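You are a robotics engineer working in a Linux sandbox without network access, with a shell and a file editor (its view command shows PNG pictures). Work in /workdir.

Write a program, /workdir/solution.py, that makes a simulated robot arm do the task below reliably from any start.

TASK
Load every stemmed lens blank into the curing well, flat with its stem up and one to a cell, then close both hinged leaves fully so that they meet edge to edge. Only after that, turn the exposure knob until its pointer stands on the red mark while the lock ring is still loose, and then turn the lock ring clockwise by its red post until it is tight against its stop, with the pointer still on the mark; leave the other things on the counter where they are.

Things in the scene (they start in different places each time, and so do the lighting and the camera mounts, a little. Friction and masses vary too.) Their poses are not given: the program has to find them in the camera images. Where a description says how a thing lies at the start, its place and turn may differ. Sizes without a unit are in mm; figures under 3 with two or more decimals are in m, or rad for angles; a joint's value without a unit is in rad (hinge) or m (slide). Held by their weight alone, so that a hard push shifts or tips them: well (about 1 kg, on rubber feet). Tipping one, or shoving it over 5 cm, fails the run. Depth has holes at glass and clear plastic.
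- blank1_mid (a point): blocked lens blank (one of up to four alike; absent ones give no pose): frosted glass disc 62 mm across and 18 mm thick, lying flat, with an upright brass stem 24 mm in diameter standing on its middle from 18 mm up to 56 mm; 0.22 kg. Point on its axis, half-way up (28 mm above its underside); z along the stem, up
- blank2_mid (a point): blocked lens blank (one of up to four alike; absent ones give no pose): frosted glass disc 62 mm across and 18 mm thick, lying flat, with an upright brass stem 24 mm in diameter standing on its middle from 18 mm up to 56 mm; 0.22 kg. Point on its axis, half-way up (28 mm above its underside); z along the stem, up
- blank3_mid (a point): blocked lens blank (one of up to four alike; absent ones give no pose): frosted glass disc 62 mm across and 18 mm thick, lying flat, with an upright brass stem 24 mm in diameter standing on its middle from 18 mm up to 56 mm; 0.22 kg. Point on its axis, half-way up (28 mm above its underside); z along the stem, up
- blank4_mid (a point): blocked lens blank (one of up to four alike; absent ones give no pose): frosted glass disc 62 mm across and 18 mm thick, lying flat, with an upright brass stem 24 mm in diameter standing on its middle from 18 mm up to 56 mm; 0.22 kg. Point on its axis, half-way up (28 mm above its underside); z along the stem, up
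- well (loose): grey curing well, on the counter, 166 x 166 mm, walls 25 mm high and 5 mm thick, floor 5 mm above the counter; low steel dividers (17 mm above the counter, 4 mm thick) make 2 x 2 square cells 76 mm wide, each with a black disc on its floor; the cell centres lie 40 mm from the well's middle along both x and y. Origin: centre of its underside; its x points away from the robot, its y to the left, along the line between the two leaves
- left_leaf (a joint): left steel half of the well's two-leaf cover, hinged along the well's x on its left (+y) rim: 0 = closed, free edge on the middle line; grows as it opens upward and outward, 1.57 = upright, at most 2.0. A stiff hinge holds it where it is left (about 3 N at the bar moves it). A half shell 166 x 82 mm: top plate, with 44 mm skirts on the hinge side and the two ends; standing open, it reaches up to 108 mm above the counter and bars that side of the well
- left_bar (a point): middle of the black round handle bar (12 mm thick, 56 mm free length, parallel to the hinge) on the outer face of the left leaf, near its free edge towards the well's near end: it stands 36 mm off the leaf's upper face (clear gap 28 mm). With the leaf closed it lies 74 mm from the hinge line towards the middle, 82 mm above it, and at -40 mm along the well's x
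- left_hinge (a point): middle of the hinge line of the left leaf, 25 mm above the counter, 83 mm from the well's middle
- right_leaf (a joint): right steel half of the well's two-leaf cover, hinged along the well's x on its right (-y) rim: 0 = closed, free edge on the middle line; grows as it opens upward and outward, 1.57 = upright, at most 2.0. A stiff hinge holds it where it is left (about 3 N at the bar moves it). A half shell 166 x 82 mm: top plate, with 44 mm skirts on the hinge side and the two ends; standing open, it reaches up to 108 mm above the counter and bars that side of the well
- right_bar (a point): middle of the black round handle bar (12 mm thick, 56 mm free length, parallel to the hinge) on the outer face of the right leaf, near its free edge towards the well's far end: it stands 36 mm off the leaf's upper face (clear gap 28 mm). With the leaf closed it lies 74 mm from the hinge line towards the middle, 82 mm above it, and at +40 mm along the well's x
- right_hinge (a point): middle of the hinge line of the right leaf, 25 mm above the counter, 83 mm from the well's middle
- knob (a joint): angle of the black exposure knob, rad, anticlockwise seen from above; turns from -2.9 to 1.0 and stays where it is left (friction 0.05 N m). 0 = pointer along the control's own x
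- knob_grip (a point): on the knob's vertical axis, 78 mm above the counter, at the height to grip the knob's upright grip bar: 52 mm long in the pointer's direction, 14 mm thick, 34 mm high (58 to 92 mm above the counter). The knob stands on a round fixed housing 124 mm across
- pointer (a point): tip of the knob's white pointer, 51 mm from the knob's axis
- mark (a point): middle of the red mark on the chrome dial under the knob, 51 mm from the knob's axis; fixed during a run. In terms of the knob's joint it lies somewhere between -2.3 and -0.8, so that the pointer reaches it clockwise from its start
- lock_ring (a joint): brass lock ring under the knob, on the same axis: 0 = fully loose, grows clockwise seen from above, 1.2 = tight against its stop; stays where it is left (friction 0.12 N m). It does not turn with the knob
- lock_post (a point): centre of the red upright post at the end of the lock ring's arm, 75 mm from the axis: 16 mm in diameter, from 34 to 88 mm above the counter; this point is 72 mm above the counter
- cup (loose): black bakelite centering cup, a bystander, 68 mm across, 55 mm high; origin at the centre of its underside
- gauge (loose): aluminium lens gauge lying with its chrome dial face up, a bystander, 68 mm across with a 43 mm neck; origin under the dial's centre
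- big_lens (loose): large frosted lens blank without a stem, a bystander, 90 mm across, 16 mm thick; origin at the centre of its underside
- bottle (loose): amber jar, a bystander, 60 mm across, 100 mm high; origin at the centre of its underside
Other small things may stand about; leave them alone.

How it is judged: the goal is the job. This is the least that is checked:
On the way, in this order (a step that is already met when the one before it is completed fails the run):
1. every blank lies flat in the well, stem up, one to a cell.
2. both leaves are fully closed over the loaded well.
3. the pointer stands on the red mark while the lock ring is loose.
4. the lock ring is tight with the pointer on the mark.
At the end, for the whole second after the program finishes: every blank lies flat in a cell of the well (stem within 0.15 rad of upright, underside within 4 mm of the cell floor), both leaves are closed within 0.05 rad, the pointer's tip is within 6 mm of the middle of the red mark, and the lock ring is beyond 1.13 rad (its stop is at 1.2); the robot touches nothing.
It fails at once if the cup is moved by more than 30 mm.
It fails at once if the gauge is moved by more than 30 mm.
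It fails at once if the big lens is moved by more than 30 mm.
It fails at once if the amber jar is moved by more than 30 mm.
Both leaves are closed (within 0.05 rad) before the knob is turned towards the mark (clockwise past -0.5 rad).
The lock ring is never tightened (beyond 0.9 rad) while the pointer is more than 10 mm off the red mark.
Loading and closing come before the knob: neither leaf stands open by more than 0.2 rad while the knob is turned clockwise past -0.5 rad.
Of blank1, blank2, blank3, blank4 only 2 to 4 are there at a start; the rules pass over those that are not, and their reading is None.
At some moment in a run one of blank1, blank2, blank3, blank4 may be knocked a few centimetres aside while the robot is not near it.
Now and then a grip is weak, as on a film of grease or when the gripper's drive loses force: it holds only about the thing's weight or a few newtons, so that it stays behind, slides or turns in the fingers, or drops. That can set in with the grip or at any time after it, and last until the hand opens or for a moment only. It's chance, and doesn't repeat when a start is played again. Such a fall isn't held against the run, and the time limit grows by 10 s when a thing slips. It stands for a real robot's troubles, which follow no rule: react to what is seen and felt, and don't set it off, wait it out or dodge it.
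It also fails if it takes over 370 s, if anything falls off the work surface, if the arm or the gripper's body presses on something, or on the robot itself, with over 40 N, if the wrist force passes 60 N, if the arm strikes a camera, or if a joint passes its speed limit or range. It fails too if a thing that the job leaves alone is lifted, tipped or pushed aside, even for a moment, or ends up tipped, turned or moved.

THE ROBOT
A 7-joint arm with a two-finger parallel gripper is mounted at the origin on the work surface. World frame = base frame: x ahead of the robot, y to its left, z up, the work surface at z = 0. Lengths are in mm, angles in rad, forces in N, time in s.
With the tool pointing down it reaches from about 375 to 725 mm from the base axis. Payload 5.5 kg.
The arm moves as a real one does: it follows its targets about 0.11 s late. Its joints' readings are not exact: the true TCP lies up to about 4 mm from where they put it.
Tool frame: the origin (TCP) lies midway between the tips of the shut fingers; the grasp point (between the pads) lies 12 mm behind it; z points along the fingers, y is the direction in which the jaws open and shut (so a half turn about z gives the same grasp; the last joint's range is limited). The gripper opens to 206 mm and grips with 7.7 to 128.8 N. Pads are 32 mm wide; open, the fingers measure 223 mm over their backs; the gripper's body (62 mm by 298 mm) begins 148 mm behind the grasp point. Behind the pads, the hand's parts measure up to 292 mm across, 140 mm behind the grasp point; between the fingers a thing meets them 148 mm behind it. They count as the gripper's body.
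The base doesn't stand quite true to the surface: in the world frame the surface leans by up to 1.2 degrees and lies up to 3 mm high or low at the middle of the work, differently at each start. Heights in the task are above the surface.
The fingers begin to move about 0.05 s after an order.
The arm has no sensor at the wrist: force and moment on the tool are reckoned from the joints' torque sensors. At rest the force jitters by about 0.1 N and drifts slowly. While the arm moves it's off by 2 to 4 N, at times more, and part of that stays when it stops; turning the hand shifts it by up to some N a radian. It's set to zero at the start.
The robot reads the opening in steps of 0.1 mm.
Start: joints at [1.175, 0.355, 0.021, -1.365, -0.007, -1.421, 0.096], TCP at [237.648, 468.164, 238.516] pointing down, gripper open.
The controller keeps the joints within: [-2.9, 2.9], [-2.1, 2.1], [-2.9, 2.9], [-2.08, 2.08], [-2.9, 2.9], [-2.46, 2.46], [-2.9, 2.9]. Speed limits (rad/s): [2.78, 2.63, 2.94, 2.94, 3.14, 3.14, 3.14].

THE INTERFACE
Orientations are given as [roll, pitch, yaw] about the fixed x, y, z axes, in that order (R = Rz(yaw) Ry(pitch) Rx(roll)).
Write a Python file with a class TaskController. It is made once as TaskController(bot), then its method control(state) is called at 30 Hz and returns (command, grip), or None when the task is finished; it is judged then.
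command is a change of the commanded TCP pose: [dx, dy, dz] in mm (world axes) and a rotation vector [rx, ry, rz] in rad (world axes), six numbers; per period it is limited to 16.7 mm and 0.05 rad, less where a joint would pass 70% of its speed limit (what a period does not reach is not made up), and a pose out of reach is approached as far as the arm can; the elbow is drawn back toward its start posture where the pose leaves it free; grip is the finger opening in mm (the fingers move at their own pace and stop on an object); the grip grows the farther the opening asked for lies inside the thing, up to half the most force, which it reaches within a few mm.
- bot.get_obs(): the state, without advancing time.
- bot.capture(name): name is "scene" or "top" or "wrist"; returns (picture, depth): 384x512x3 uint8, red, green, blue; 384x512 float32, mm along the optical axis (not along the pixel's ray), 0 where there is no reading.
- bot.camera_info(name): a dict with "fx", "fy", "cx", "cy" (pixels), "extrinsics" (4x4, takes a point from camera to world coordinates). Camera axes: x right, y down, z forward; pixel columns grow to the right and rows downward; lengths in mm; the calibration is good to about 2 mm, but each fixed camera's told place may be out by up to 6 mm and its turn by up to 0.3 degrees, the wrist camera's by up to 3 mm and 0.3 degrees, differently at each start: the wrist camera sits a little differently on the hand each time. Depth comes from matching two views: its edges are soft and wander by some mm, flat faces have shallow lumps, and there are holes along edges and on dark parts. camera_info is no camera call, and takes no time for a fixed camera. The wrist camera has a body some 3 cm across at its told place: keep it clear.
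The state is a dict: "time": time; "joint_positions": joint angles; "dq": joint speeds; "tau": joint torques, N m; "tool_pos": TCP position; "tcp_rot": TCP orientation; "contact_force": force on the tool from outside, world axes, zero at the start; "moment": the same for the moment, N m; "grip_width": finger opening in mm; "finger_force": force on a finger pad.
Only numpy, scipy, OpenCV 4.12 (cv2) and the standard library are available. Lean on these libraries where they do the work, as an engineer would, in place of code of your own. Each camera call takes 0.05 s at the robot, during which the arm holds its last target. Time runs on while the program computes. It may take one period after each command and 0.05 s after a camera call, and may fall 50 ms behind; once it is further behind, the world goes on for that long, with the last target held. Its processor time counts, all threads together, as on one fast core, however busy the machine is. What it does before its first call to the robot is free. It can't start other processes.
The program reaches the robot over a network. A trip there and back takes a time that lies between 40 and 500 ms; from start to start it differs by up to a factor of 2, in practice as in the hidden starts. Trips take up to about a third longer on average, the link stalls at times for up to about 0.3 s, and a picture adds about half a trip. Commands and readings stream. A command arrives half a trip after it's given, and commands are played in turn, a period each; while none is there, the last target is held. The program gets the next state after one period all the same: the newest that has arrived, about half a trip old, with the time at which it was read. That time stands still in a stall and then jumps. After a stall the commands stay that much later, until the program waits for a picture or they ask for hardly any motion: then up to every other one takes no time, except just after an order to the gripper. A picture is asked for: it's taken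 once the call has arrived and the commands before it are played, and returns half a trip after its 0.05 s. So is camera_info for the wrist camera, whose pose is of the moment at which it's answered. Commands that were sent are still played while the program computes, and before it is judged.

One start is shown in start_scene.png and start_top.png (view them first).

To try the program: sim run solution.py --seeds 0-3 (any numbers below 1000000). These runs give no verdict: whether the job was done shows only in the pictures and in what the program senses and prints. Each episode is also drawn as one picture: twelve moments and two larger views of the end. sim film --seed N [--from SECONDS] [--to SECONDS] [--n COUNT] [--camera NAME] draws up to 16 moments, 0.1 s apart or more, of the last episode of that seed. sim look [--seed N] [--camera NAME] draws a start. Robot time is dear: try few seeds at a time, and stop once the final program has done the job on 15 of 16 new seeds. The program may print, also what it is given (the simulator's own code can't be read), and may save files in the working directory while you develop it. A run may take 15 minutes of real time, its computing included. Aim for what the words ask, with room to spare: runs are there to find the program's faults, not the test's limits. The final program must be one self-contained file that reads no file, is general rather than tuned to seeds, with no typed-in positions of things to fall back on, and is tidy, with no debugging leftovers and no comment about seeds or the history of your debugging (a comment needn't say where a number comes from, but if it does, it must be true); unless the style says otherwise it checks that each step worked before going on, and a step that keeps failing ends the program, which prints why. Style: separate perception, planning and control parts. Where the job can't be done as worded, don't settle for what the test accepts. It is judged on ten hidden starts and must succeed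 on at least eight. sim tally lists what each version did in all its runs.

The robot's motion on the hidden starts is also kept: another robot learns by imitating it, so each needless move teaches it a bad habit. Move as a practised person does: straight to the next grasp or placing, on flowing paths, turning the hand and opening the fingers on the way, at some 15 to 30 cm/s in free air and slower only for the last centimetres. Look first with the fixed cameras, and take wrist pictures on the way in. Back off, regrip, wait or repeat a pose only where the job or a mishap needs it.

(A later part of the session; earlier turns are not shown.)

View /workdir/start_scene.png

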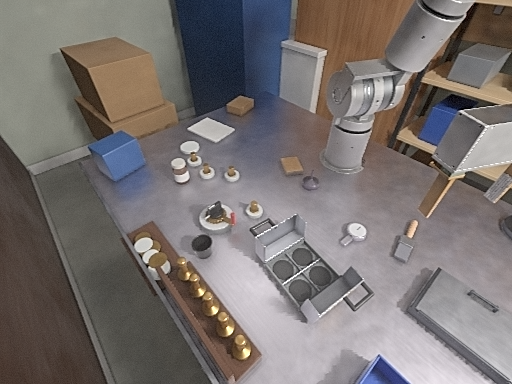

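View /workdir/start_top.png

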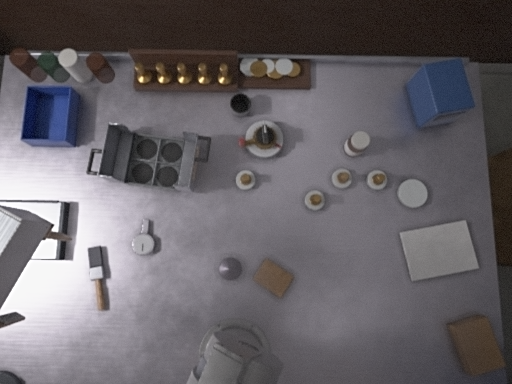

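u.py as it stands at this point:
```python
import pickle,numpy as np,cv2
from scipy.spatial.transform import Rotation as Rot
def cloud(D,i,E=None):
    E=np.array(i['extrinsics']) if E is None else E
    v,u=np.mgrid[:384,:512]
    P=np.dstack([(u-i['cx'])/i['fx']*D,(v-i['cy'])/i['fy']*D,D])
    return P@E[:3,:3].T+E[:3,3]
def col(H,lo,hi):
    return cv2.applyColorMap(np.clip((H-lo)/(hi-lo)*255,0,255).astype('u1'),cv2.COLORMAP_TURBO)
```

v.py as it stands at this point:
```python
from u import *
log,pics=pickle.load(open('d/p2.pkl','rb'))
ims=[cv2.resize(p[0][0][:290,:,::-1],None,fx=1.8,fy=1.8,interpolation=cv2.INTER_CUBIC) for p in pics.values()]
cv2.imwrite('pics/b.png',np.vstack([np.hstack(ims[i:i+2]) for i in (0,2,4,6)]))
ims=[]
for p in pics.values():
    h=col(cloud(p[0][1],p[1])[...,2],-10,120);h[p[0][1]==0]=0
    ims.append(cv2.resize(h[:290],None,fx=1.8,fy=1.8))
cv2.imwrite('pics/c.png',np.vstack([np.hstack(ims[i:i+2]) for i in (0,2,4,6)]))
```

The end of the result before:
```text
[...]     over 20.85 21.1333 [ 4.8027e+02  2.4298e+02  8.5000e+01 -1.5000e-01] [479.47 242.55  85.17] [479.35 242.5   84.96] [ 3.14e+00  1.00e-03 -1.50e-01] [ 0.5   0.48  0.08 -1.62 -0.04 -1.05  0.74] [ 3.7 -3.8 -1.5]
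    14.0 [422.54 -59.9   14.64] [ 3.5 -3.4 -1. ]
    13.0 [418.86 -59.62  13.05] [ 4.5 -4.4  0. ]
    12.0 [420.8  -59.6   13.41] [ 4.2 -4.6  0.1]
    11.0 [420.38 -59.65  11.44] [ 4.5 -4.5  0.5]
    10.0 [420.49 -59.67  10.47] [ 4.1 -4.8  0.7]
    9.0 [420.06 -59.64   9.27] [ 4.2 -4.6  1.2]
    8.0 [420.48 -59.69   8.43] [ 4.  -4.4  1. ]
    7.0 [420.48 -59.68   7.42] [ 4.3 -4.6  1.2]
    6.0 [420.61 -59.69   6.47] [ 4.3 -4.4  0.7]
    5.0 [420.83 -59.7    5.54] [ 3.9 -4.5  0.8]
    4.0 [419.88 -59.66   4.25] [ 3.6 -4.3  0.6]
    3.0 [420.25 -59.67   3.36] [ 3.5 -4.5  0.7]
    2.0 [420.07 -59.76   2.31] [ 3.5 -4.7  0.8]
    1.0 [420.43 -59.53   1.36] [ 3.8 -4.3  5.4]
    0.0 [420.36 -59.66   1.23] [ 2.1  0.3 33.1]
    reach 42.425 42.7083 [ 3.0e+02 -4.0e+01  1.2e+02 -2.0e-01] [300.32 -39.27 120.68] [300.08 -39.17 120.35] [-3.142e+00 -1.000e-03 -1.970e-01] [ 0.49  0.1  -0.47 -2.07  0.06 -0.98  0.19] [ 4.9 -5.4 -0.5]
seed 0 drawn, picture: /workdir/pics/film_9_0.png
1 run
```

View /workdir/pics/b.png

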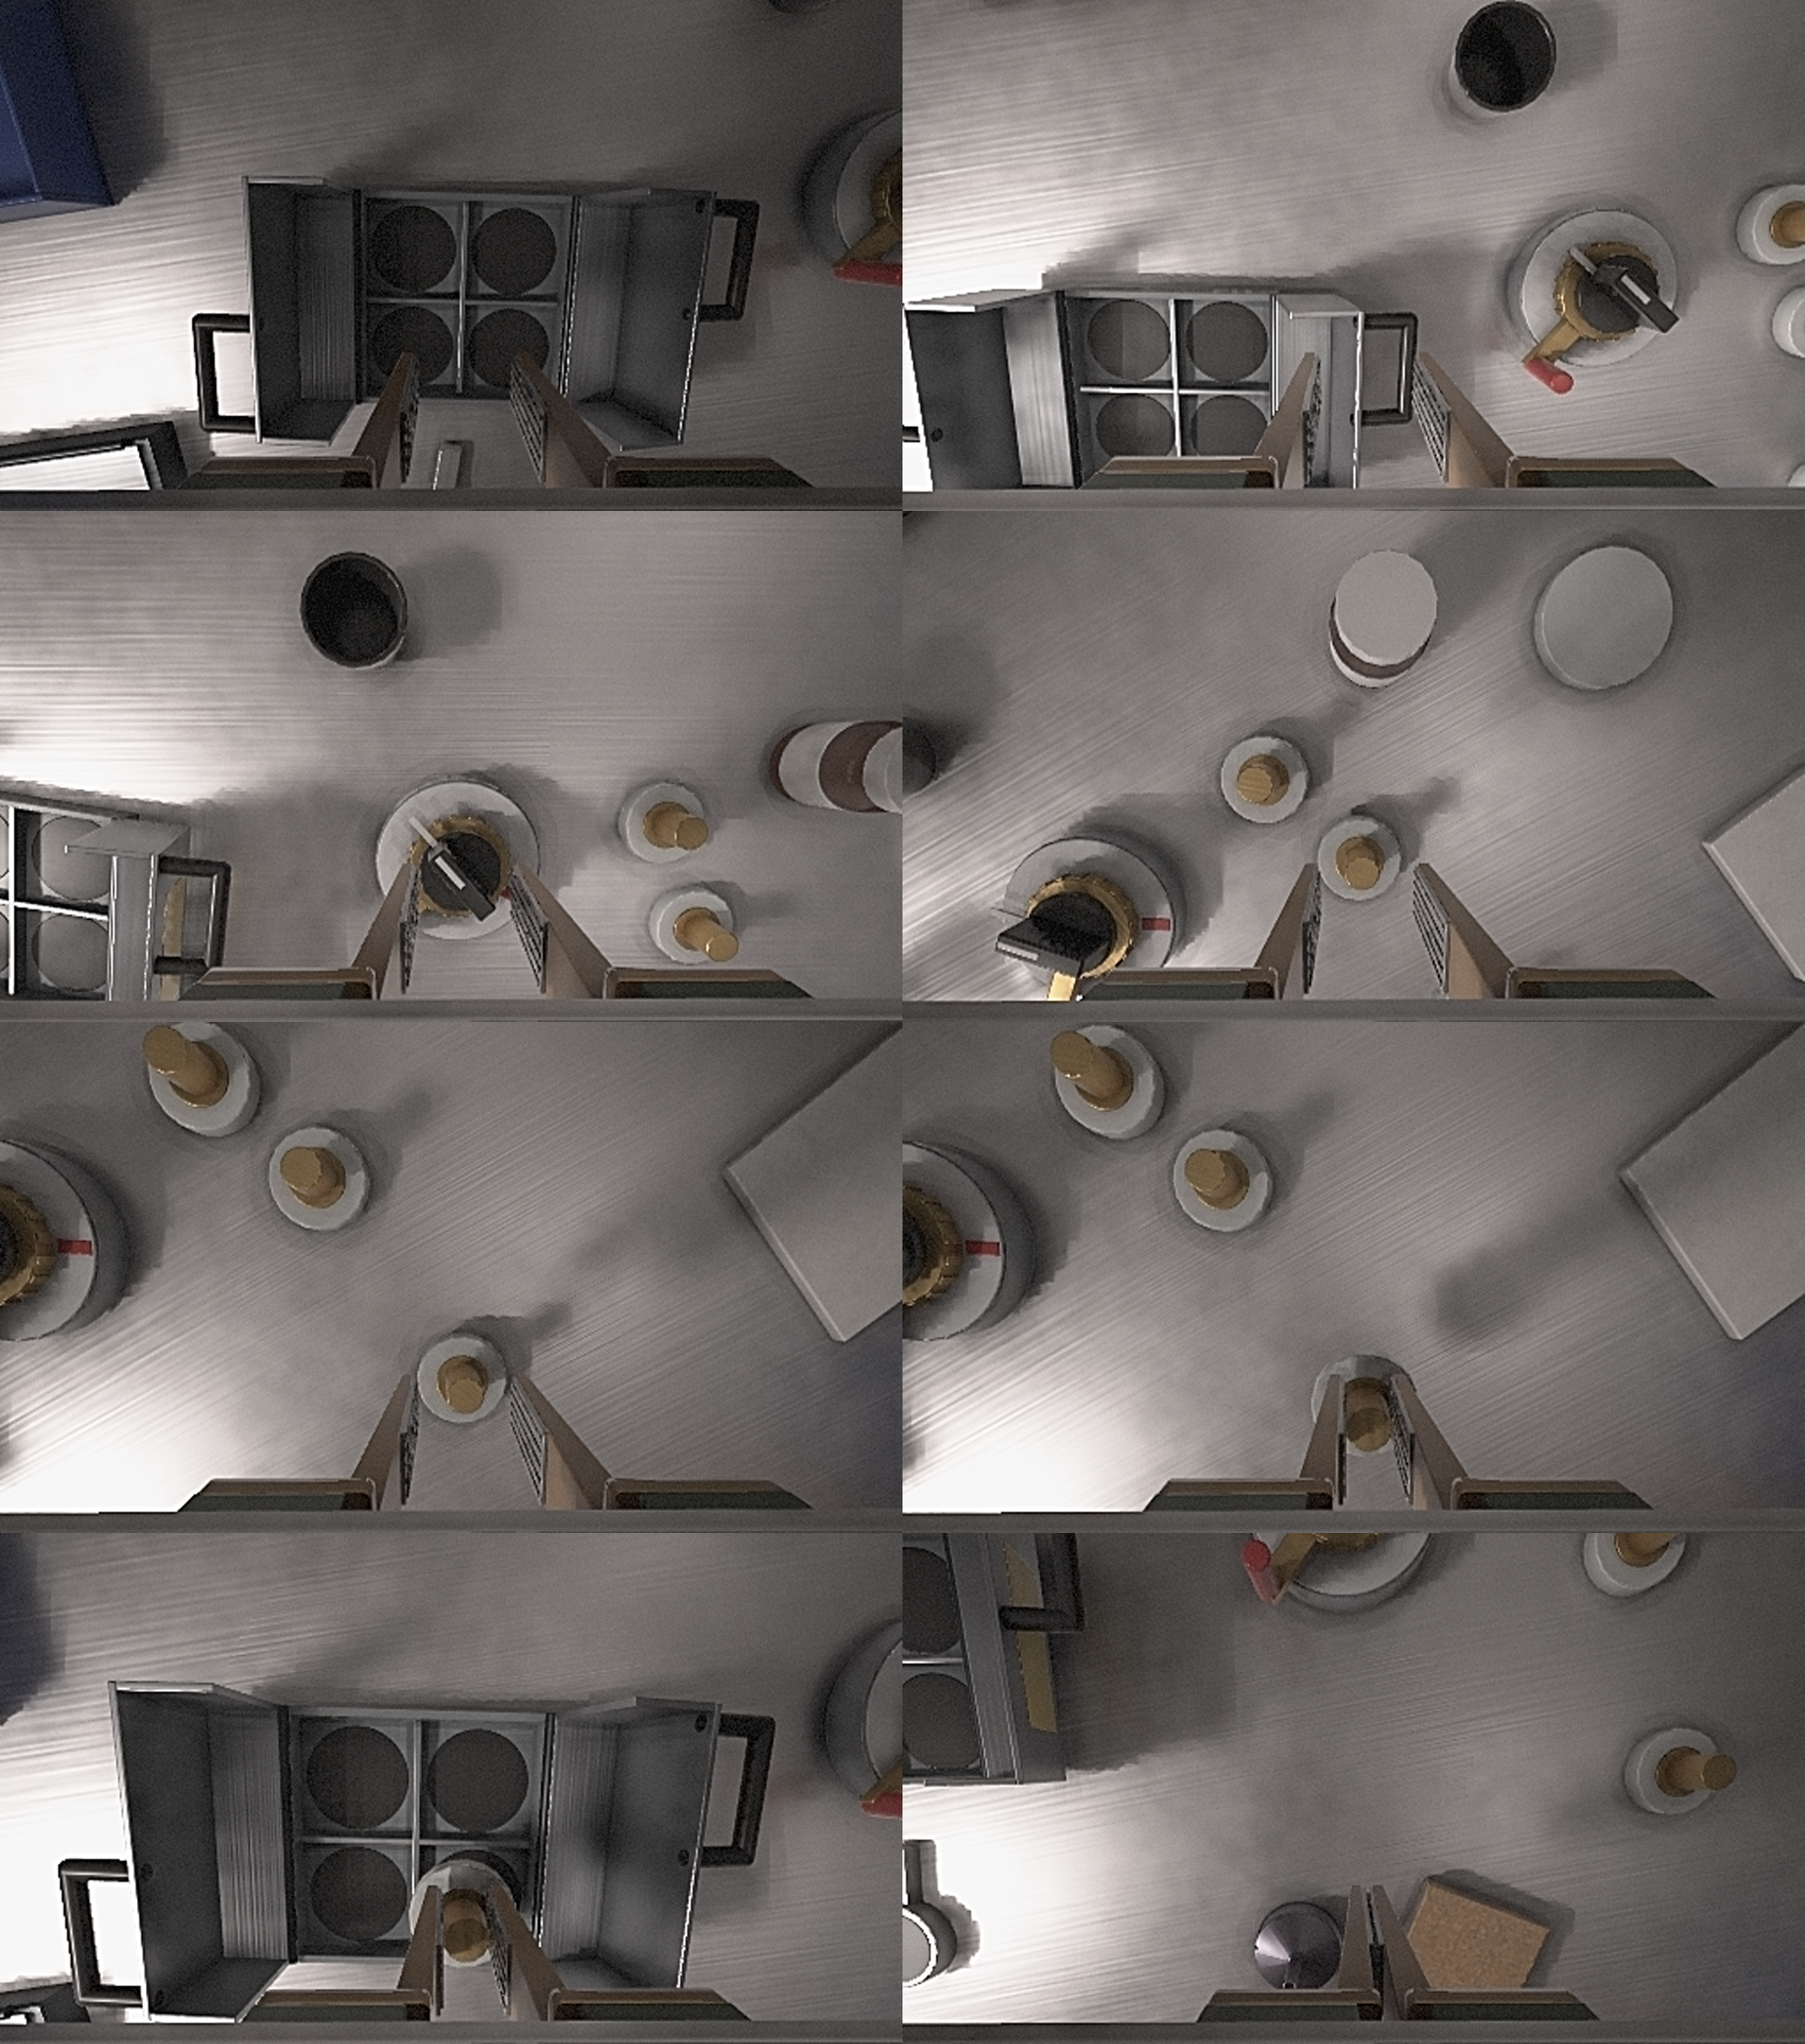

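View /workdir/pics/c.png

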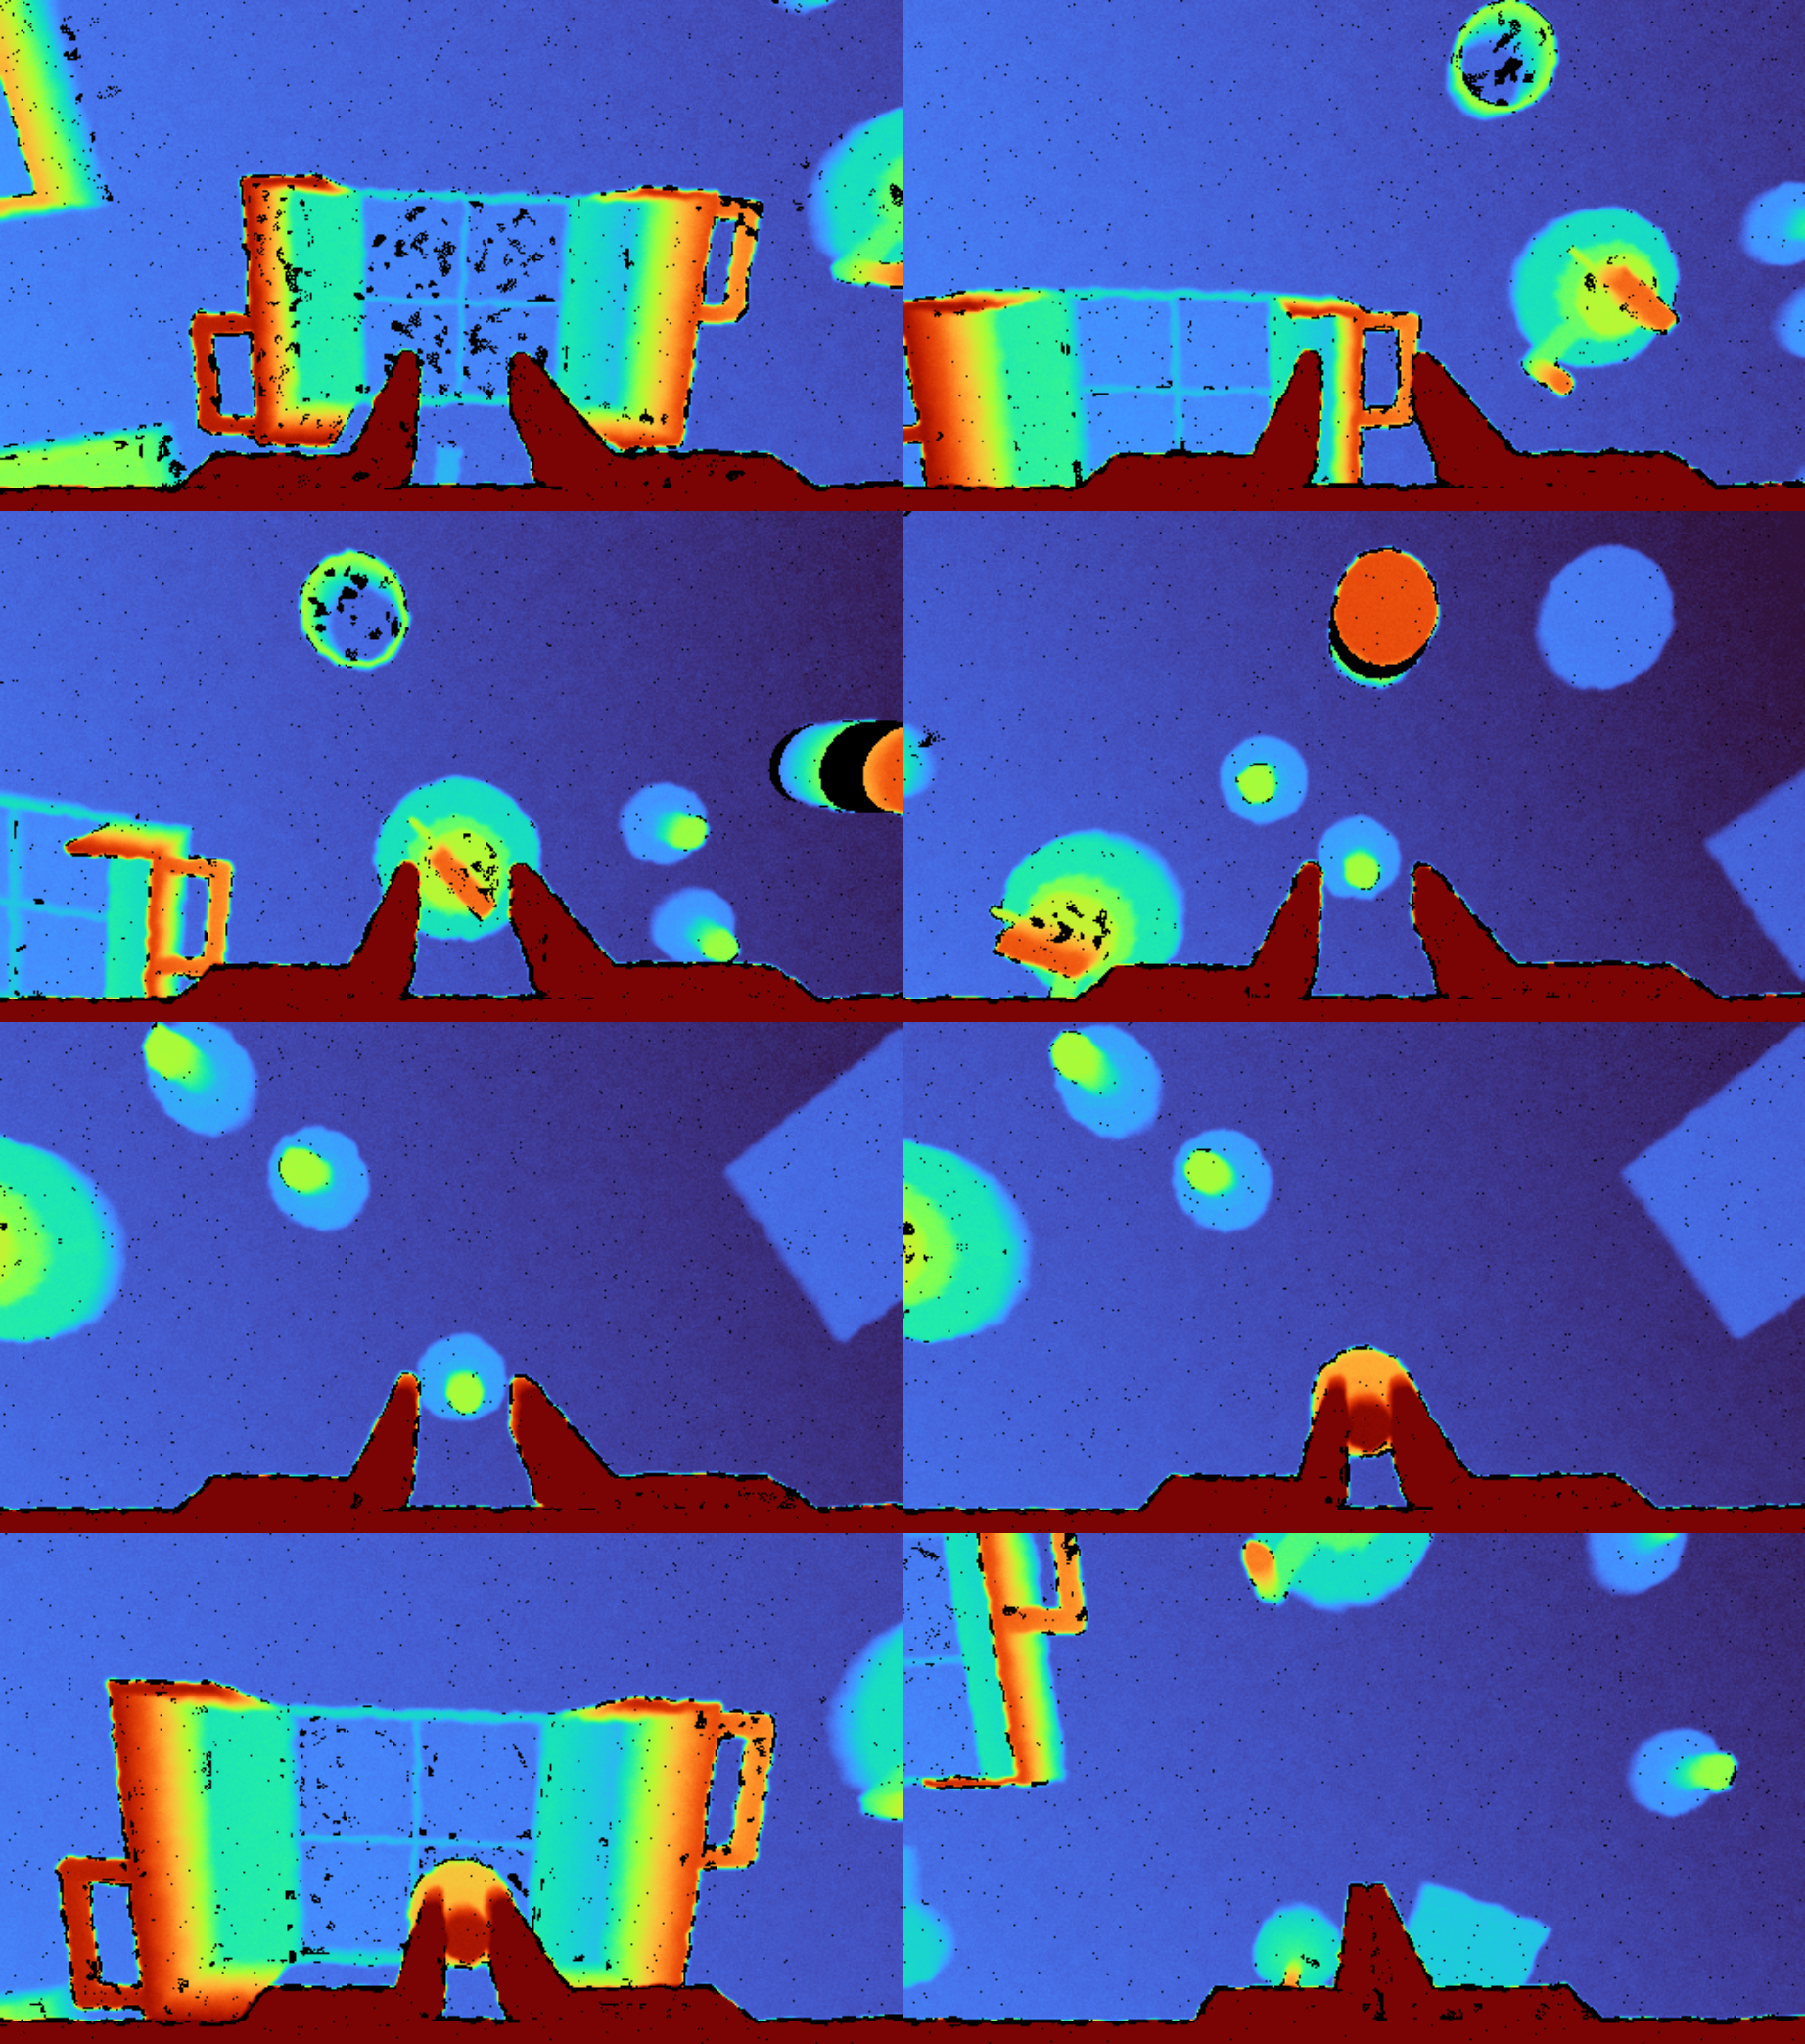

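```bash
cd /workdir; cat > v.py <<'E'
from u import *
np.set_printoptions(suppress=True,linewidth=200,precision=2)
log,pics=pickle.load(open('d/p2.pkl','rb'))
for k,(st,p,g) in enumerate(log[:-1]):
    t=st['time']
    if (t<3 and k%3==0) or 6.3<t<7.5 or (t>30 and k%2==0 and t<32) or 37.5<t<39.8: print(k,round(t,3),p,st['tool_pos'],st['contact_force'],st['grip_width'],round(st['finger_force'],1),st['joint_positions'][2].round(3))
for n,p in pics.items():
    o=p[2];T=np.eye(4);T[:3,:3]=Rot.from_euler('xyz',o['tcp_rot']).as_matrix();T[:3,3]=o['tool_pos']
    C=np.linalg.inv(T)@p[1]['extrinsics']
    P=cloud(p[0][1],p[1]); m=(p[0][1]>0)&(abs(P[...,2])<15);Q=P[m]
    for it in range(6):
        c=np.linalg.lstsq(np.c_[Q[:,:2]-[450,0],np.ones(len(Q))],Q[:,2],rcond=None)[0]
        e=Q[:,2]-(Q[:,:2]-[450,0])@c[:2]-c[2]; Q=Q[abs(e)<2.5*e.std()]
    print(n,C[:3,3],c*[1000,1000,1],e.std())
E
python3 v.py
```

```text
0 0.0 [237.45 467.81 238.1    1.1 ] [237.44 467.82 238.1 ] [0. 0. 0.] 205.547 0.0 0.021
3 0.025 [238.11 467.3  237.87   1.1 ] [237.44 467.82 238.1 ] [ 0.03 -0.02 -0.02] 205.547 0.0 0.021
6 0.125 [240.78 465.24 236.94   1.08] [237.43 467.82 238.1 ] [ 0.03 -0.02  0.03] 205.547 0.0 0.021
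9 0.225 [246.41 460.9  234.98   1.06] [237.44 467.83 238.1 ] [ 0.11 -0.02 -0.04] 191.637 0.0 0.021
12 0.325 [255.52 453.88 231.8    1.01] [237.45 467.81 238.1 ] [-0.03 -0.21  0.03] 167.45499999999998 0.0 0.021
15 0.425 [268.25 444.07 227.37   0.95] [239.53 467.13 238.22] [-1.64  0.3   0.08] 141.989 0.0 0.019
18 0.525 [284.42 431.61 221.73   0.87] [246.56 464.23 237.13] [-2.    1.29 -0.13] 116.416 0.0 0.008
21 0.625 [303.58 416.85 215.05   0.77] [256.76 455.4  233.44] [-1.05  0.77 -0.21] 90.84299999999999 0.0 -0.008
24 0.725 [325.07 400.28 207.56   0.67] [270.24 443.56 228.8 ] [-0.93  1.42 -0.71] 65.27 0.0 -0.029
27 0.825 [348.1  382.54 199.54   0.55] [287.   430.24 223.28] [-0.52  1.34  0.71] 51.894999999999996 0.0 -0.052
30 0.925 [371.75 364.32 191.3    0.44] [306.48 415.27 216.66] [ 0.42  0.48 -0.33] 50.183 0.0 -0.078
33 1.025 [395.08 346.33 183.17   0.32] [328.11 398.4  209.11] [ 1.8   0.75 -0.03] 50.076 0.0 -0.106
36 1.125 [417.18 329.3  175.47   0.21] [351.21 380.22 201.02] [ 1.33  0.05 -0.41] 49.969 0.0 -0.133
39 1.225 [437.2  313.87 168.49   0.11] [374.4  361.01 192.23] [ 2.94 -1.03  0.02] 49.969 0.0 -0.158
42 1.325 [454.43 300.6  162.49   0.03] [395.89 340.85 182.53] [ 1.47 -1.66 -0.02] 49.969 0.0 -0.18
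45 1.425 [468.34 289.88 157.64  -0.04] [417.39 323.24 174.41] [ 2.85 -1.28 -0.92] 49.969 0.0 -0.197
48 1.525 [478.66 281.93 154.05  -0.09] [437.64 308.06 167.72] [ 3.13 -2.57  0.33] 49.969 0.0 -0.209
51 1.625 [485.41 276.73 151.69  -0.13] [454.86 294.92 161.85] [ 4.14 -2.43 -0.48] 49.969 0.0 -0.217
54 1.725 [488.98 273.97 150.45  -0.14] [468.52 284.25 156.98] [ 3.43 -2.99 -1.26] 49.969 0.0 -0.22
57 1.825 [490.18 273.05 150.03  -0.15] [478.89 276.55 153.61] [ 4.33 -3.66 -0.9 ] 49.969 0.0 -0.221
60 1.925 [490.27 272.98 150.    -0.15] [486.67 271.37 152.14] [ 4.83 -4.12 -1.23] 49.969 0.0 -0.22
63 2.025 [490.27 272.98 150.    -0.15] [489.7  271.18 151.22] [ 4.37 -3.51 -1.27] 49.969 0.0 -0.214
66 2.558 [490.7  271.61 150.    -0.15] [490.28 274.38 149.92] [ 3.43 -3.23 -1.71] 49.969 0.0 -0.185
69 2.658 [493.16 263.71 150.    -0.15] [490.25 274.26 150.19] [ 3.66 -3.17 -1.83] 49.969 0.0 -0.185
72 2.758 [498.42 246.89 150.    -0.15] [490.59 273.35 150.44] [ 3.63 -2.75 -1.92] 49.969 0.0 -0.184
75 2.85 [506.14 222.19 150.    -0.15] [491.45 271.32 150.53] [ 3.09 -2.21 -1.57] 49.969 0.0 -0.18
78 2.958 [515.27 192.98 150.    -0.15] [493.61 263.93 150.33] [ 3.21 -0.14 -0.53] 49.969 0.0 -0.173
153 6.333 [ 502.53 -242.51  111.83   -0.44] [ 532.91 -145.67  119.74] [ 4.42 -1.95 -0.21] 49.969 0.0 -0.126
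154 6.367 [ 500.44 -249.29  111.3    -0.46] [ 529.13 -158.13  119.29] [ 5.66 -3.24  0.63] 49.969 0.0 -0.133
155 6.4 [ 498.72 -254.84  110.87   -0.47] [ 524.86 -170.58  118.42] [ 4.65 -4.11  0.4 ] 49.969 0.0 -0.14
156 6.433 [ 497.39 -259.16  110.53   -0.48] [ 520.09 -182.8   117.16] [ 4.   -4.17 -0.19] 49.969 0.0 -0.147
157 6.467 [ 496.42 -262.3   110.29   -0.49] [ 515.21 -194.64  115.74] [ 2.81 -4.45 -0.2 ] 49.969 0.0 -0.153
158 6.5 [ 495.78 -264.35  110.13   -0.5 ] [ 510.63 -206.03  114.38] [ 2.35 -5.57 -0.41] 49.969 0.0 -0.158
159 6.533 [ 495.43 -265.49  110.04   -0.5 ] [ 506.57 -216.85  113.17] [ 2.87 -6.19 -1.23] 49.969 0.0 -0.163
160 6.567 [ 495.29 -265.94  110.01   -0.5 ] [ 503.12 -226.96  112.16] [ 2.27 -5.9  -1.29] 49.969 0.0 -0.167
161 6.6 [ 495.27 -266.    110.     -0.5 ] [ 500.29 -236.23  111.35] [ 2.94 -6.74 -0.51] 49.969 0.0 -0.17
162 6.633 [ 495.27 -266.    110.     -0.5 ] [ 498.03 -244.46  110.72] [ 2.79 -6.28 -0.56] 49.969 0.0 -0.172
163 6.667 [ 495.27 -266.    110.     -0.5 ] [ 496.22 -251.53  110.21] [ 3.29 -5.89 -0.54] 49.969 0.0 -0.173
164 6.7 [ 495.27 -266.    110.     -0.5 ] [ 494.82 -257.29  109.82] [ 3.61 -6.14 -1.12] 49.969 0.0 -0.174
165 6.733 [ 495.27 -266.    110.     -0.5 ] [ 493.87 -261.67  109.54] [ 3.68 -6.11 -1.47] 49.969 0.0 -0.174
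166 6.767 [ 495.22 -266.01  109.99   -0.5 ] [ 493.21 -264.89  109.45] [ 2.66 -6.3  -1.53] 49.969 0.0 -0.174
167 7.233 [ 494.85 -266.05  109.93   -0.5 ] [ 496.74 -263.37  109.  ] [ 2.69 -5.18 -1.25] 49.969 0.0 -0.159
168 7.267 [ 493.91 -266.15  109.79   -0.5 ] [ 496.72 -263.65  109.27] [ 2.78 -5.05 -1.32] 49.969 0.0 -0.159
169 7.3 [ 492.21 -266.34  109.52   -0.5 ] [ 496.69 -263.93  109.53] [ 2.97 -5.47 -1.54] 49.969 0.0 -0.159
170 7.333 [ 489.61 -266.62  109.11   -0.5 ] [ 496.66 -264.2   109.75] [ 2.86 -5.46 -1.63] 49.969 0.0 -0.159
171 7.367 [ 486.03 -267.01  108.55   -0.5 ] [ 496.61 -264.45  109.95] [ 2.93 -5.33 -1.52] 49.969 0.0 -0.159
172 7.4 [ 481.44 -267.51  107.83   -0.5 ] [ 496.56 -264.67  110.1 ] [ 3.16 -5.31 -1.54] 49.969 0.0 -0.159
173 7.433 [ 475.83 -268.12  106.95   -0.5 ] [ 496.46 -264.98  110.26] [ 3.49 -5.09 -1.9 ] 49.969 0.0 -0.159
174 7.467 [ 469.25 -268.83  105.92   -0.5 ] [ 496.27 -265.56  110.5 ] [ 3.66 -5.22 -2.16] 49.969 0.0 -0.159
810 30.025 [420.  -60.   13.5  -0.2] [419.23 -59.97  12.64] [ 3.74 -3.96 -0.8 ] 0.428 0.0 -0.089
812 30.092 [420.   -60.    13.04  -0.2 ] [418.65 -60.19  12.66] [ 5.07 -4.45  0.44] 0.428 0.0 -0.091
814 30.15 [420.  -60.   13.   -0.2] [418.45 -60.17  12.73] [ 4.8  -4.23  0.4 ] 0.428 0.0 -0.093
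816 30.15 [420.  -60.   13.   -0.2] [418.45 -60.17  12.73] [ 4.8  -4.23  0.4 ] 0.428 0.0 -0.093
818 30.15 [420.  -60.   13.   -0.2] [418.45 -60.17  12.73] [ 4.8  -4.23  0.4 ] 0.428 0.0 -0.093
820 30.358 [420.  -60.   13.   -0.2] [418.37 -59.65  12.87] [ 4.78 -4.28  0.05] 0.428 0.0 -0.097
822 30.425 [420.  -60.   13.   -0.2] [418.24 -59.62  12.92] [ 4.99 -4.26  0.08] 0.428 0.0 -0.098
824 30.492 [420.  -60.   13.   -0.2] [418.39 -59.6   12.97] [ 4.92 -4.09  0.12] 0.428 0.0 -0.099
826 30.558 [420.  -60.   13.   -0.2] [418.84 -59.61  13.  ] [ 4.63 -4.47  0.06] 0.428 0.0 -0.1
828 30.625 [420.   -60.    12.96  -0.2 ] [418.86 -59.62  13.05] [ 4.51 -4.41  0.01] 0.428 0.0 -0.101
830 30.692 [420.  -60.   12.5  -0.2] [418.92 -59.61  13.15] [ 4.31 -4.36  0.  ] 0.428 0.0 -0.102
832 30.758 [420.   -60.    12.04  -0.2 ] [419.39 -59.62  13.38] [ 3.99 -4.23  0.28] 0.428 0.0 -0.103
834 30.825 [420.  -60.   12.   -0.2] [420.02 -59.64  13.66] [ 4.11 -4.23  0.5 ] 0.428 0.0 -0.104
836 30.892 [420.  -60.   12.   -0.2] [420.53 -59.64  13.9 ] [ 3.78 -4.47  0.54] 0.428 0.0 -0.105
838 30.958 [420.  -60.   12.   -0.2] [420.84 -59.64  14.07] [ 3.55 -4.48  0.34] 0.428 0.0 -0.106
840 31.025 [420.  -60.   12.   -0.2] [420.97 -59.64  14.19] [ 3.71 -4.53  0.2 ] 0.428 0.0 -0.107
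842 31.092 [420.  -60.   12.   -0.2] [421.04 -59.63  14.28] [ 3.64 -4.53  0.21] 0.428 0.0 -0.108
844 31.158 [420.  -60.   12.   -0.2] [420.95 -59.58  14.28] [ 3.75 -4.42  0.48] 0.428 0.0 -0.109
846 31.225 [420.  -60.   12.   -0.2] [421.   -59.58  13.94] [ 3.98 -4.6   0.26] 0.428 0.0 -0.11
848 31.292 [420.   -60.    11.96  -0.2 ] [420.8  -59.6   13.41] [ 4.19 -4.56  0.05] 0.428 0.0 -0.11
850 31.358 [420.  -60.   11.5  -0.2] [420.34 -59.61  12.93] [ 4.29 -4.53  0.42] 0.428 0.0 -0.111
852 31.425 [420.   -60.    11.04  -0.2 ] [420.08 -59.62  12.64] [ 4.31 -4.53  0.3 ] 0.428 0.0 -0.112
854 31.492 [420.  -60.   11.   -0.2] [420.15 -59.64  12.54] [ 4.3  -4.48  0.51] 0.428 0.0 -0.113
856 31.558 [420.  -60.   11.   -0.2] [420.32 -59.65  12.54] [ 4.17 -4.43  0.47] 0.428 0.0 -0.113
858 31.625 [420.  -60.   11.   -0.2] [420.41 -59.67  12.54] [ 4.07 -4.44  0.61] 0.428 0.0 -0.114
860 31.692 [420.  -60.   11.   -0.2] [420.41 -59.66  12.52] [ 4.15 -4.37  0.53] 0.428 0.0 -0.115
862 31.758 [420.  -60.   11.   -0.2] [420.32 -59.65  12.45] [ 4.09 -4.4   0.65] 0.428 0.0 -0.115
864 31.825 [420.  -60.   11.   -0.2] [420.35 -59.64  12.18] [ 4.18 -4.28  0.7 ] 0.428 0.0 -0.116
866 31.892 [420.  -60.   11.   -0.2] [420.55 -59.66  11.76] [ 4.48 -4.57  0.64] 0.428 0.0 -0.117
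868 31.958 [420.   -60.    10.96  -0.2 ] [420.38 -59.65  11.44] [ 4.46 -4.5   0.53] 0.428 0.0 -0.117
1035 37.525 [420.  -60.    2.   -0.2] [420.21 -59.66   3.38] [ 3.63 -4.58  0.75] 0.428 0.0 -0.141
1036 37.558 [420.  -60.    2.   -0.2] [420.21 -59.65   3.38] [ 3.65 -4.54  0.71] 0.428 0.0 -0.141
1037 37.592 [420.  -60.    2.   -0.2] [420.23 -59.64   3.37] [ 3.33 -4.63  0.79] 0.428 0.0 -0.141
1038 37.625 [420.  -60.    2.   -0.2] [420.46 -59.64   3.29] [ 3.51 -4.84  0.63] 0.428 0.0 -0.141
1039 37.658 [420.  -60.    2.   -0.2] [420.7  -59.67   3.13] [ 3.43 -4.88  0.81] 0.428 0.0 -0.141
1040 37.692 [420.  -60.    2.   -0.2] [420.86 -59.67   2.95] [ 3.19 -4.87  0.69] 0.428 0.0 -0.141
1041 37.725 [420.  -60.    2.   -0.2] [420.86 -59.66   2.77] [ 3.22 -4.89  0.79] 0.428 0.0 -0.141
1042 37.758 [420.  -60.    2.   -0.2] [420.75 -59.66   2.62] [ 3.22 -5.01  0.95] 0.428 0.0 -0.141
1043 37.792 [420.  -60.    2.   -0.2] [420.56 -59.67   2.49] [ 3.23 -4.87  0.84] 0.428 0.0 -0.141
1044 37.825 [420.  -60.    2.   -0.2] [420.39 -59.67   2.4 ] [ 3.34 -4.69  0.76] 0.428 0.0 -0.141
1045 37.858 [420.  -60.    2.   -0.2] [420.23 -59.7    2.34] [ 3.27 -4.79  0.79] 0.428 0.0 -0.141
1046 37.892 [420.  -60.    2.   -0.2] [420.13 -59.72   2.32] [ 3.42 -4.79  0.97] 0.428 0.0 -0.141
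1047 37.925 [420.  -60.    2.   -0.2] [420.09 -59.74   2.31] [ 3.41 -4.77  0.9 ] 0.428 0.0 -0.141
1048 37.958 [420.   -60.     1.96  -0.2 ] [420.07 -59.76   2.31] [ 3.46 -4.73  0.83] 0.428 0.0 -0.141
1049 37.983 [420.   -60.     1.79  -0.2 ] [420.07 -59.77   2.31] [ 3.45 -4.75  0.76] 0.428 0.0 -0.141
1050 38.025 [420.  -60.    1.5  -0.2] [420.06 -59.8    2.32] [ 3.34 -4.61  0.97] 0.428 0.0 -0.141
1051 38.058 [420.   -60.     1.21  -0.2 ] [420.05 -59.82   2.32] [ 3.37 -4.55  0.71] 0.428 0.0 -0.141
1052 38.092 [420.   -60.     1.04  -0.2 ] [420.05 -59.79   2.33] [ 3.42 -4.67  0.81] 0.428 0.0 -0.141
1053 38.125 [420.  -60.    1.   -0.2] [420.05 -59.75   2.33] [ 3.42 -4.92  0.85] 0.428 0.0 -0.141
1054 38.158 [420.  -60.    1.   -0.2] [420.06 -59.68   2.33] [ 3.5  -4.92  0.65] 0.428 0.0 -0.141
1055 38.192 [420.  -60.    1.   -0.2] [420.05 -59.63   2.33] [ 3.57 -5.04  0.77] 0.428 0.0 -0.142
1056 38.225 [420.  -60.    1.   -0.2] [420.06 -59.58   2.33] [ 3.55 -5.1   0.78] 0.428 0.0 -0.142
1057 38.258 [420.  -60.    1.   -0.2] [420.1  -59.53   2.32] [ 3.31 -5.01  0.75] 0.428 0.0 -0.142
1058 38.292 [420.  -60.    1.   -0.2] [420.32 -59.53   2.23] [ 3.62 -4.83  0.79] 0.428 0.0 -0.142
1059 38.325 [420.  -60.    1.   -0.2] [420.57 -59.54   2.08] [ 4.07 -4.82  0.8 ] 0.428 0.0 -0.142
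1060 38.358 [420.  -60.    1.   -0.2] [420.72 -59.54   1.9 ] [ 3.97 -4.8   0.92] 0.428 0.0 -0.142
1061 38.392 [420.  -60.    1.   -0.2] [420.74 -59.53   1.73] [ 3.83 -4.79  0.9 ] 0.428 0.0 -0.142
1062 38.425 [420.  -60.    1.   -0.2] [420.64 -59.53   1.57] [ 4.06 -4.87  0.97] 0.428 0.0 -0.142
1063 38.458 [420.  -60.    1.   -0.2] [420.48 -59.53   1.45] [ 3.96 -4.92  0.88] 0.428 0.0 -0.142
1064 38.492 [420.  -60.    1.   -0.2] [420.41 -59.52   1.38] [ 5.91 -4.79  3.55] 0.428 1.3 -0.142
1065 38.525 [420.  -60.    1.   -0.2] [420.44 -59.53   1.37] [ 3.89 -4.21  5.41] 0.428 2.3 -0.142
1066 38.558 [420.  -60.    1.   -0.2] [420.43 -59.53   1.37] [ 3.87 -4.26  5.43] 0.428 2.3 -0.142
1067 38.592 [420.  -60.    1.   -0.2] [420.44 -59.53   1.37] [ 3.9  -4.26  5.49] 0.428 2.3 -0.142
1068 38.625 [420.   -60.     0.96  -0.2 ] [420.43 -59.53   1.36] [ 3.83 -4.3   5.41] 0.428 2.3 -0.142
1069 38.658 [420.   -60.     0.79  -0.2 ] [420.44 -59.53   1.37] [ 3.89 -3.74  5.4 ] 0.428 2.3 -0.142
1070 38.692 [420.  -60.    0.5  -0.2] [420.42 -59.55   1.37] [ 4.49 -2.66  4.74] 0.428 2.0 -0.142
1071 38.725 [420.   -60.     0.21  -0.2 ] [420.42 -59.55   1.38] [ 5.15 -3.41  4.36] 0.428 1.8 -0.142
1072 38.75 [420.   -60.     0.04  -0.2 ] [420.4  -59.56   1.38] [ 5.65 -2.79  3.87] 0.428 1.6 -0.142
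1073 38.792 [420.  -60.    0.   -0.2] [420.38 -59.6    1.39] [ 5.38 -3.06  3.46] 0.428 1.3 -0.142
1074 38.825 [420.  -60.    0.   -0.2] [420.36 -59.62   1.39] [ 5.06 -2.99  3.09] 0.428 1.2 -0.142
1075 38.858 [420.  -60.    0.   -0.2] [420.37 -59.64   1.4 ] [ 4.88 -3.08  2.95] 0.428 1.1 -0.142
1076 38.892 [420.  -60.    0.   -0.2] [420.36 -59.66   1.4 ] [ 4.93 -3.17  2.76] 0.428 1.1 -0.142
1077 38.925 [420.  -60.    0.   -0.2] [420.35 -59.66   1.39] [ 4.96 -2.99  3.09] 0.428 1.1 -0.142
1078 38.958 [420.  -60.    0.   -0.2] [420.37 -59.68   1.32] [ 3.01 -0.66 11.21] 0.428 5.2 -0.142
1079 38.992 [420.  -60.    0.   -0.2] [420.37 -59.66   1.23] [ 2.07  0.04 30.63] 0.428 15.0 -0.142
1080 39.025 [420.  -60.    0.   -0.2] [420.36 -59.66   1.2 ] [ 1.11  0.14 42.73] 0.428 21.0 -0.142
1081 39.058 [420.  -60.    0.   -0.2] [420.35 -59.67   1.2 ] [ 1.52  2.37 42.17] 0.428 20.7 -0.142
1082 39.092 [420.  -60.    0.   -0.2] [420.36 -59.67   1.21] [ 2.13  2.4  39.82] 0.428 19.5 -0.142
1083 39.125 [420.  -60.    0.   -0.2] [420.37 -59.66   1.22] [ 2.16  0.78 37.74] 0.428 18.4 -0.143
1084 39.158 [420.  -60.    0.   -0.2] [420.36 -59.66   1.21] [ 0.73  0.88 37.9 ] 0.428 18.6 -0.143
1085 39.183 [420.  -60.    0.   -0.2] [420.36 -59.67   1.22] [ 1.2   1.08 36.37] 0.428 17.7 -0.143
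1086 39.225 [420.  -60.    0.   -0.2] [420.36 -59.66   1.23] [ 1.64  0.82 34.48] 0.428 16.8 -0.143
1087 39.258 [420.  -60.    0.   -0.2] [420.36 -59.66   1.23] [ 1.95  0.36 33.53] 0.428 16.4 -0.143
1088 39.292 [420.   -60.     0.04  -0.2 ] [420.36 -59.66   1.23] [ 2.09  0.29 33.1 ] 0.428 16.1 -0.143
1089 39.325 [420.   -60.     0.32  -0.2 ] [420.36 -59.66   1.23] [ 2.24  0.46 32.58] 0.428 15.9 -0.143
1090 39.358 [420.   -60.     1.03  -0.2 ] [420.37 -59.67   1.23] [ 2.36  0.52 32.23] 0.428 15.7 -0.143
1091 39.392 [420.   -60.     2.31  -0.2 ] [420.36 -59.66   1.23] [ 2.46  0.51 31.85] 0.428 15.5 -0.143
1092 39.425 [420.   -60.     4.26  -0.2 ] [420.36 -59.66   1.24] [ 2.6   0.41 31.47] 0.428 15.3 -0.143
1093 39.458 [420.   -60.     6.95  -0.2 ] [420.37 -59.65   1.23] [ 2.01 -0.42 31.84] 0.428 15.4 -0.143
1094 39.492 [420.   -60.    10.41  -0.2 ] [420.36 -59.65   1.23] [ 0.8  -0.85 32.9 ] 0.428 16.1 -0.143
1095 39.525 [420.   -60.    14.62  -0.2 ] [420.36 -59.65   1.23] [ 1.51  0.2  31.79] 0.428 15.5 -0.143
1096 39.558 [420.   -60.    19.57  -0.2 ] [420.37 -59.66   1.24] [ 2.1   0.29 30.94] 0.428 15.1 -0.143
1097 39.592 [420.   -60.    25.19  -0.2 ] [420.36 -59.67   1.24] [ 2.52  1.34 30.31] 0.428 14.8 -0.143
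1098 39.625 [420.   -60.    31.39  -0.2 ] [420.35 -59.67   1.24] [ 3.01  0.59 28.38] 0.428 13.8 -0.143
1099 39.658 [420.   -60.    38.09  -0.2 ] [420.35 -59.66   1.27] [ 4.07 -0.11 23.73] 0.428 11.6 -0.144
1100 39.692 [420.   -60.    45.18  -0.2 ] [420.09 -59.63   1.46] [ 8.03 -4.71  0.69] 0.428 0.1 -0.144
1101 39.725 [420.   -60.    52.52  -0.2 ] [418.5  -59.41   2.15] [ 7.   -4.41 -1.05] 0.428 0.0 -0.144
1102 39.758 [420.  -60.   60.   -0.2] [416.12 -59.01   3.67] [ 4.8  -4.77 -1.99] 0.428 0.0 -0.145
1103 39.792 [420.   -60.    67.48  -0.2 ] [413.94 -58.46   6.36] [ 3.2  -3.97 -2.86] 0.428 0.0 -0.146
well [  79.6    -8.59 -257.85] [-7.41 15.91  1.82] 0.8091404422166284
bar [  79.94   -9.68 -257.86] [-6.98 19.33  2.55] 0.8082006932855749
knob [  80.05   -9.68 -256.38] [-7.92 20.13  2.85] 0.7817260684407088
b1 [  80.02   -9.79 -257.76] [-1.56 25.04  5.71] 0.7625465365684355
b2 [  79.89   -9.61 -257.32] [-1.46 21.25  5.7 ] 0.7415161282055618
held [  80.21  -10.67 -257.15] [-2.15 22.01  5.69] 0.7383252723475814
over [  79.81   -9.63 -257.07] [-8.86 16.02  1.72] 0.7779215543128748
reach [  79.85   -9.72 -256.9 ] [-9.59 18.74  0.92] 0.7661587920308753
```

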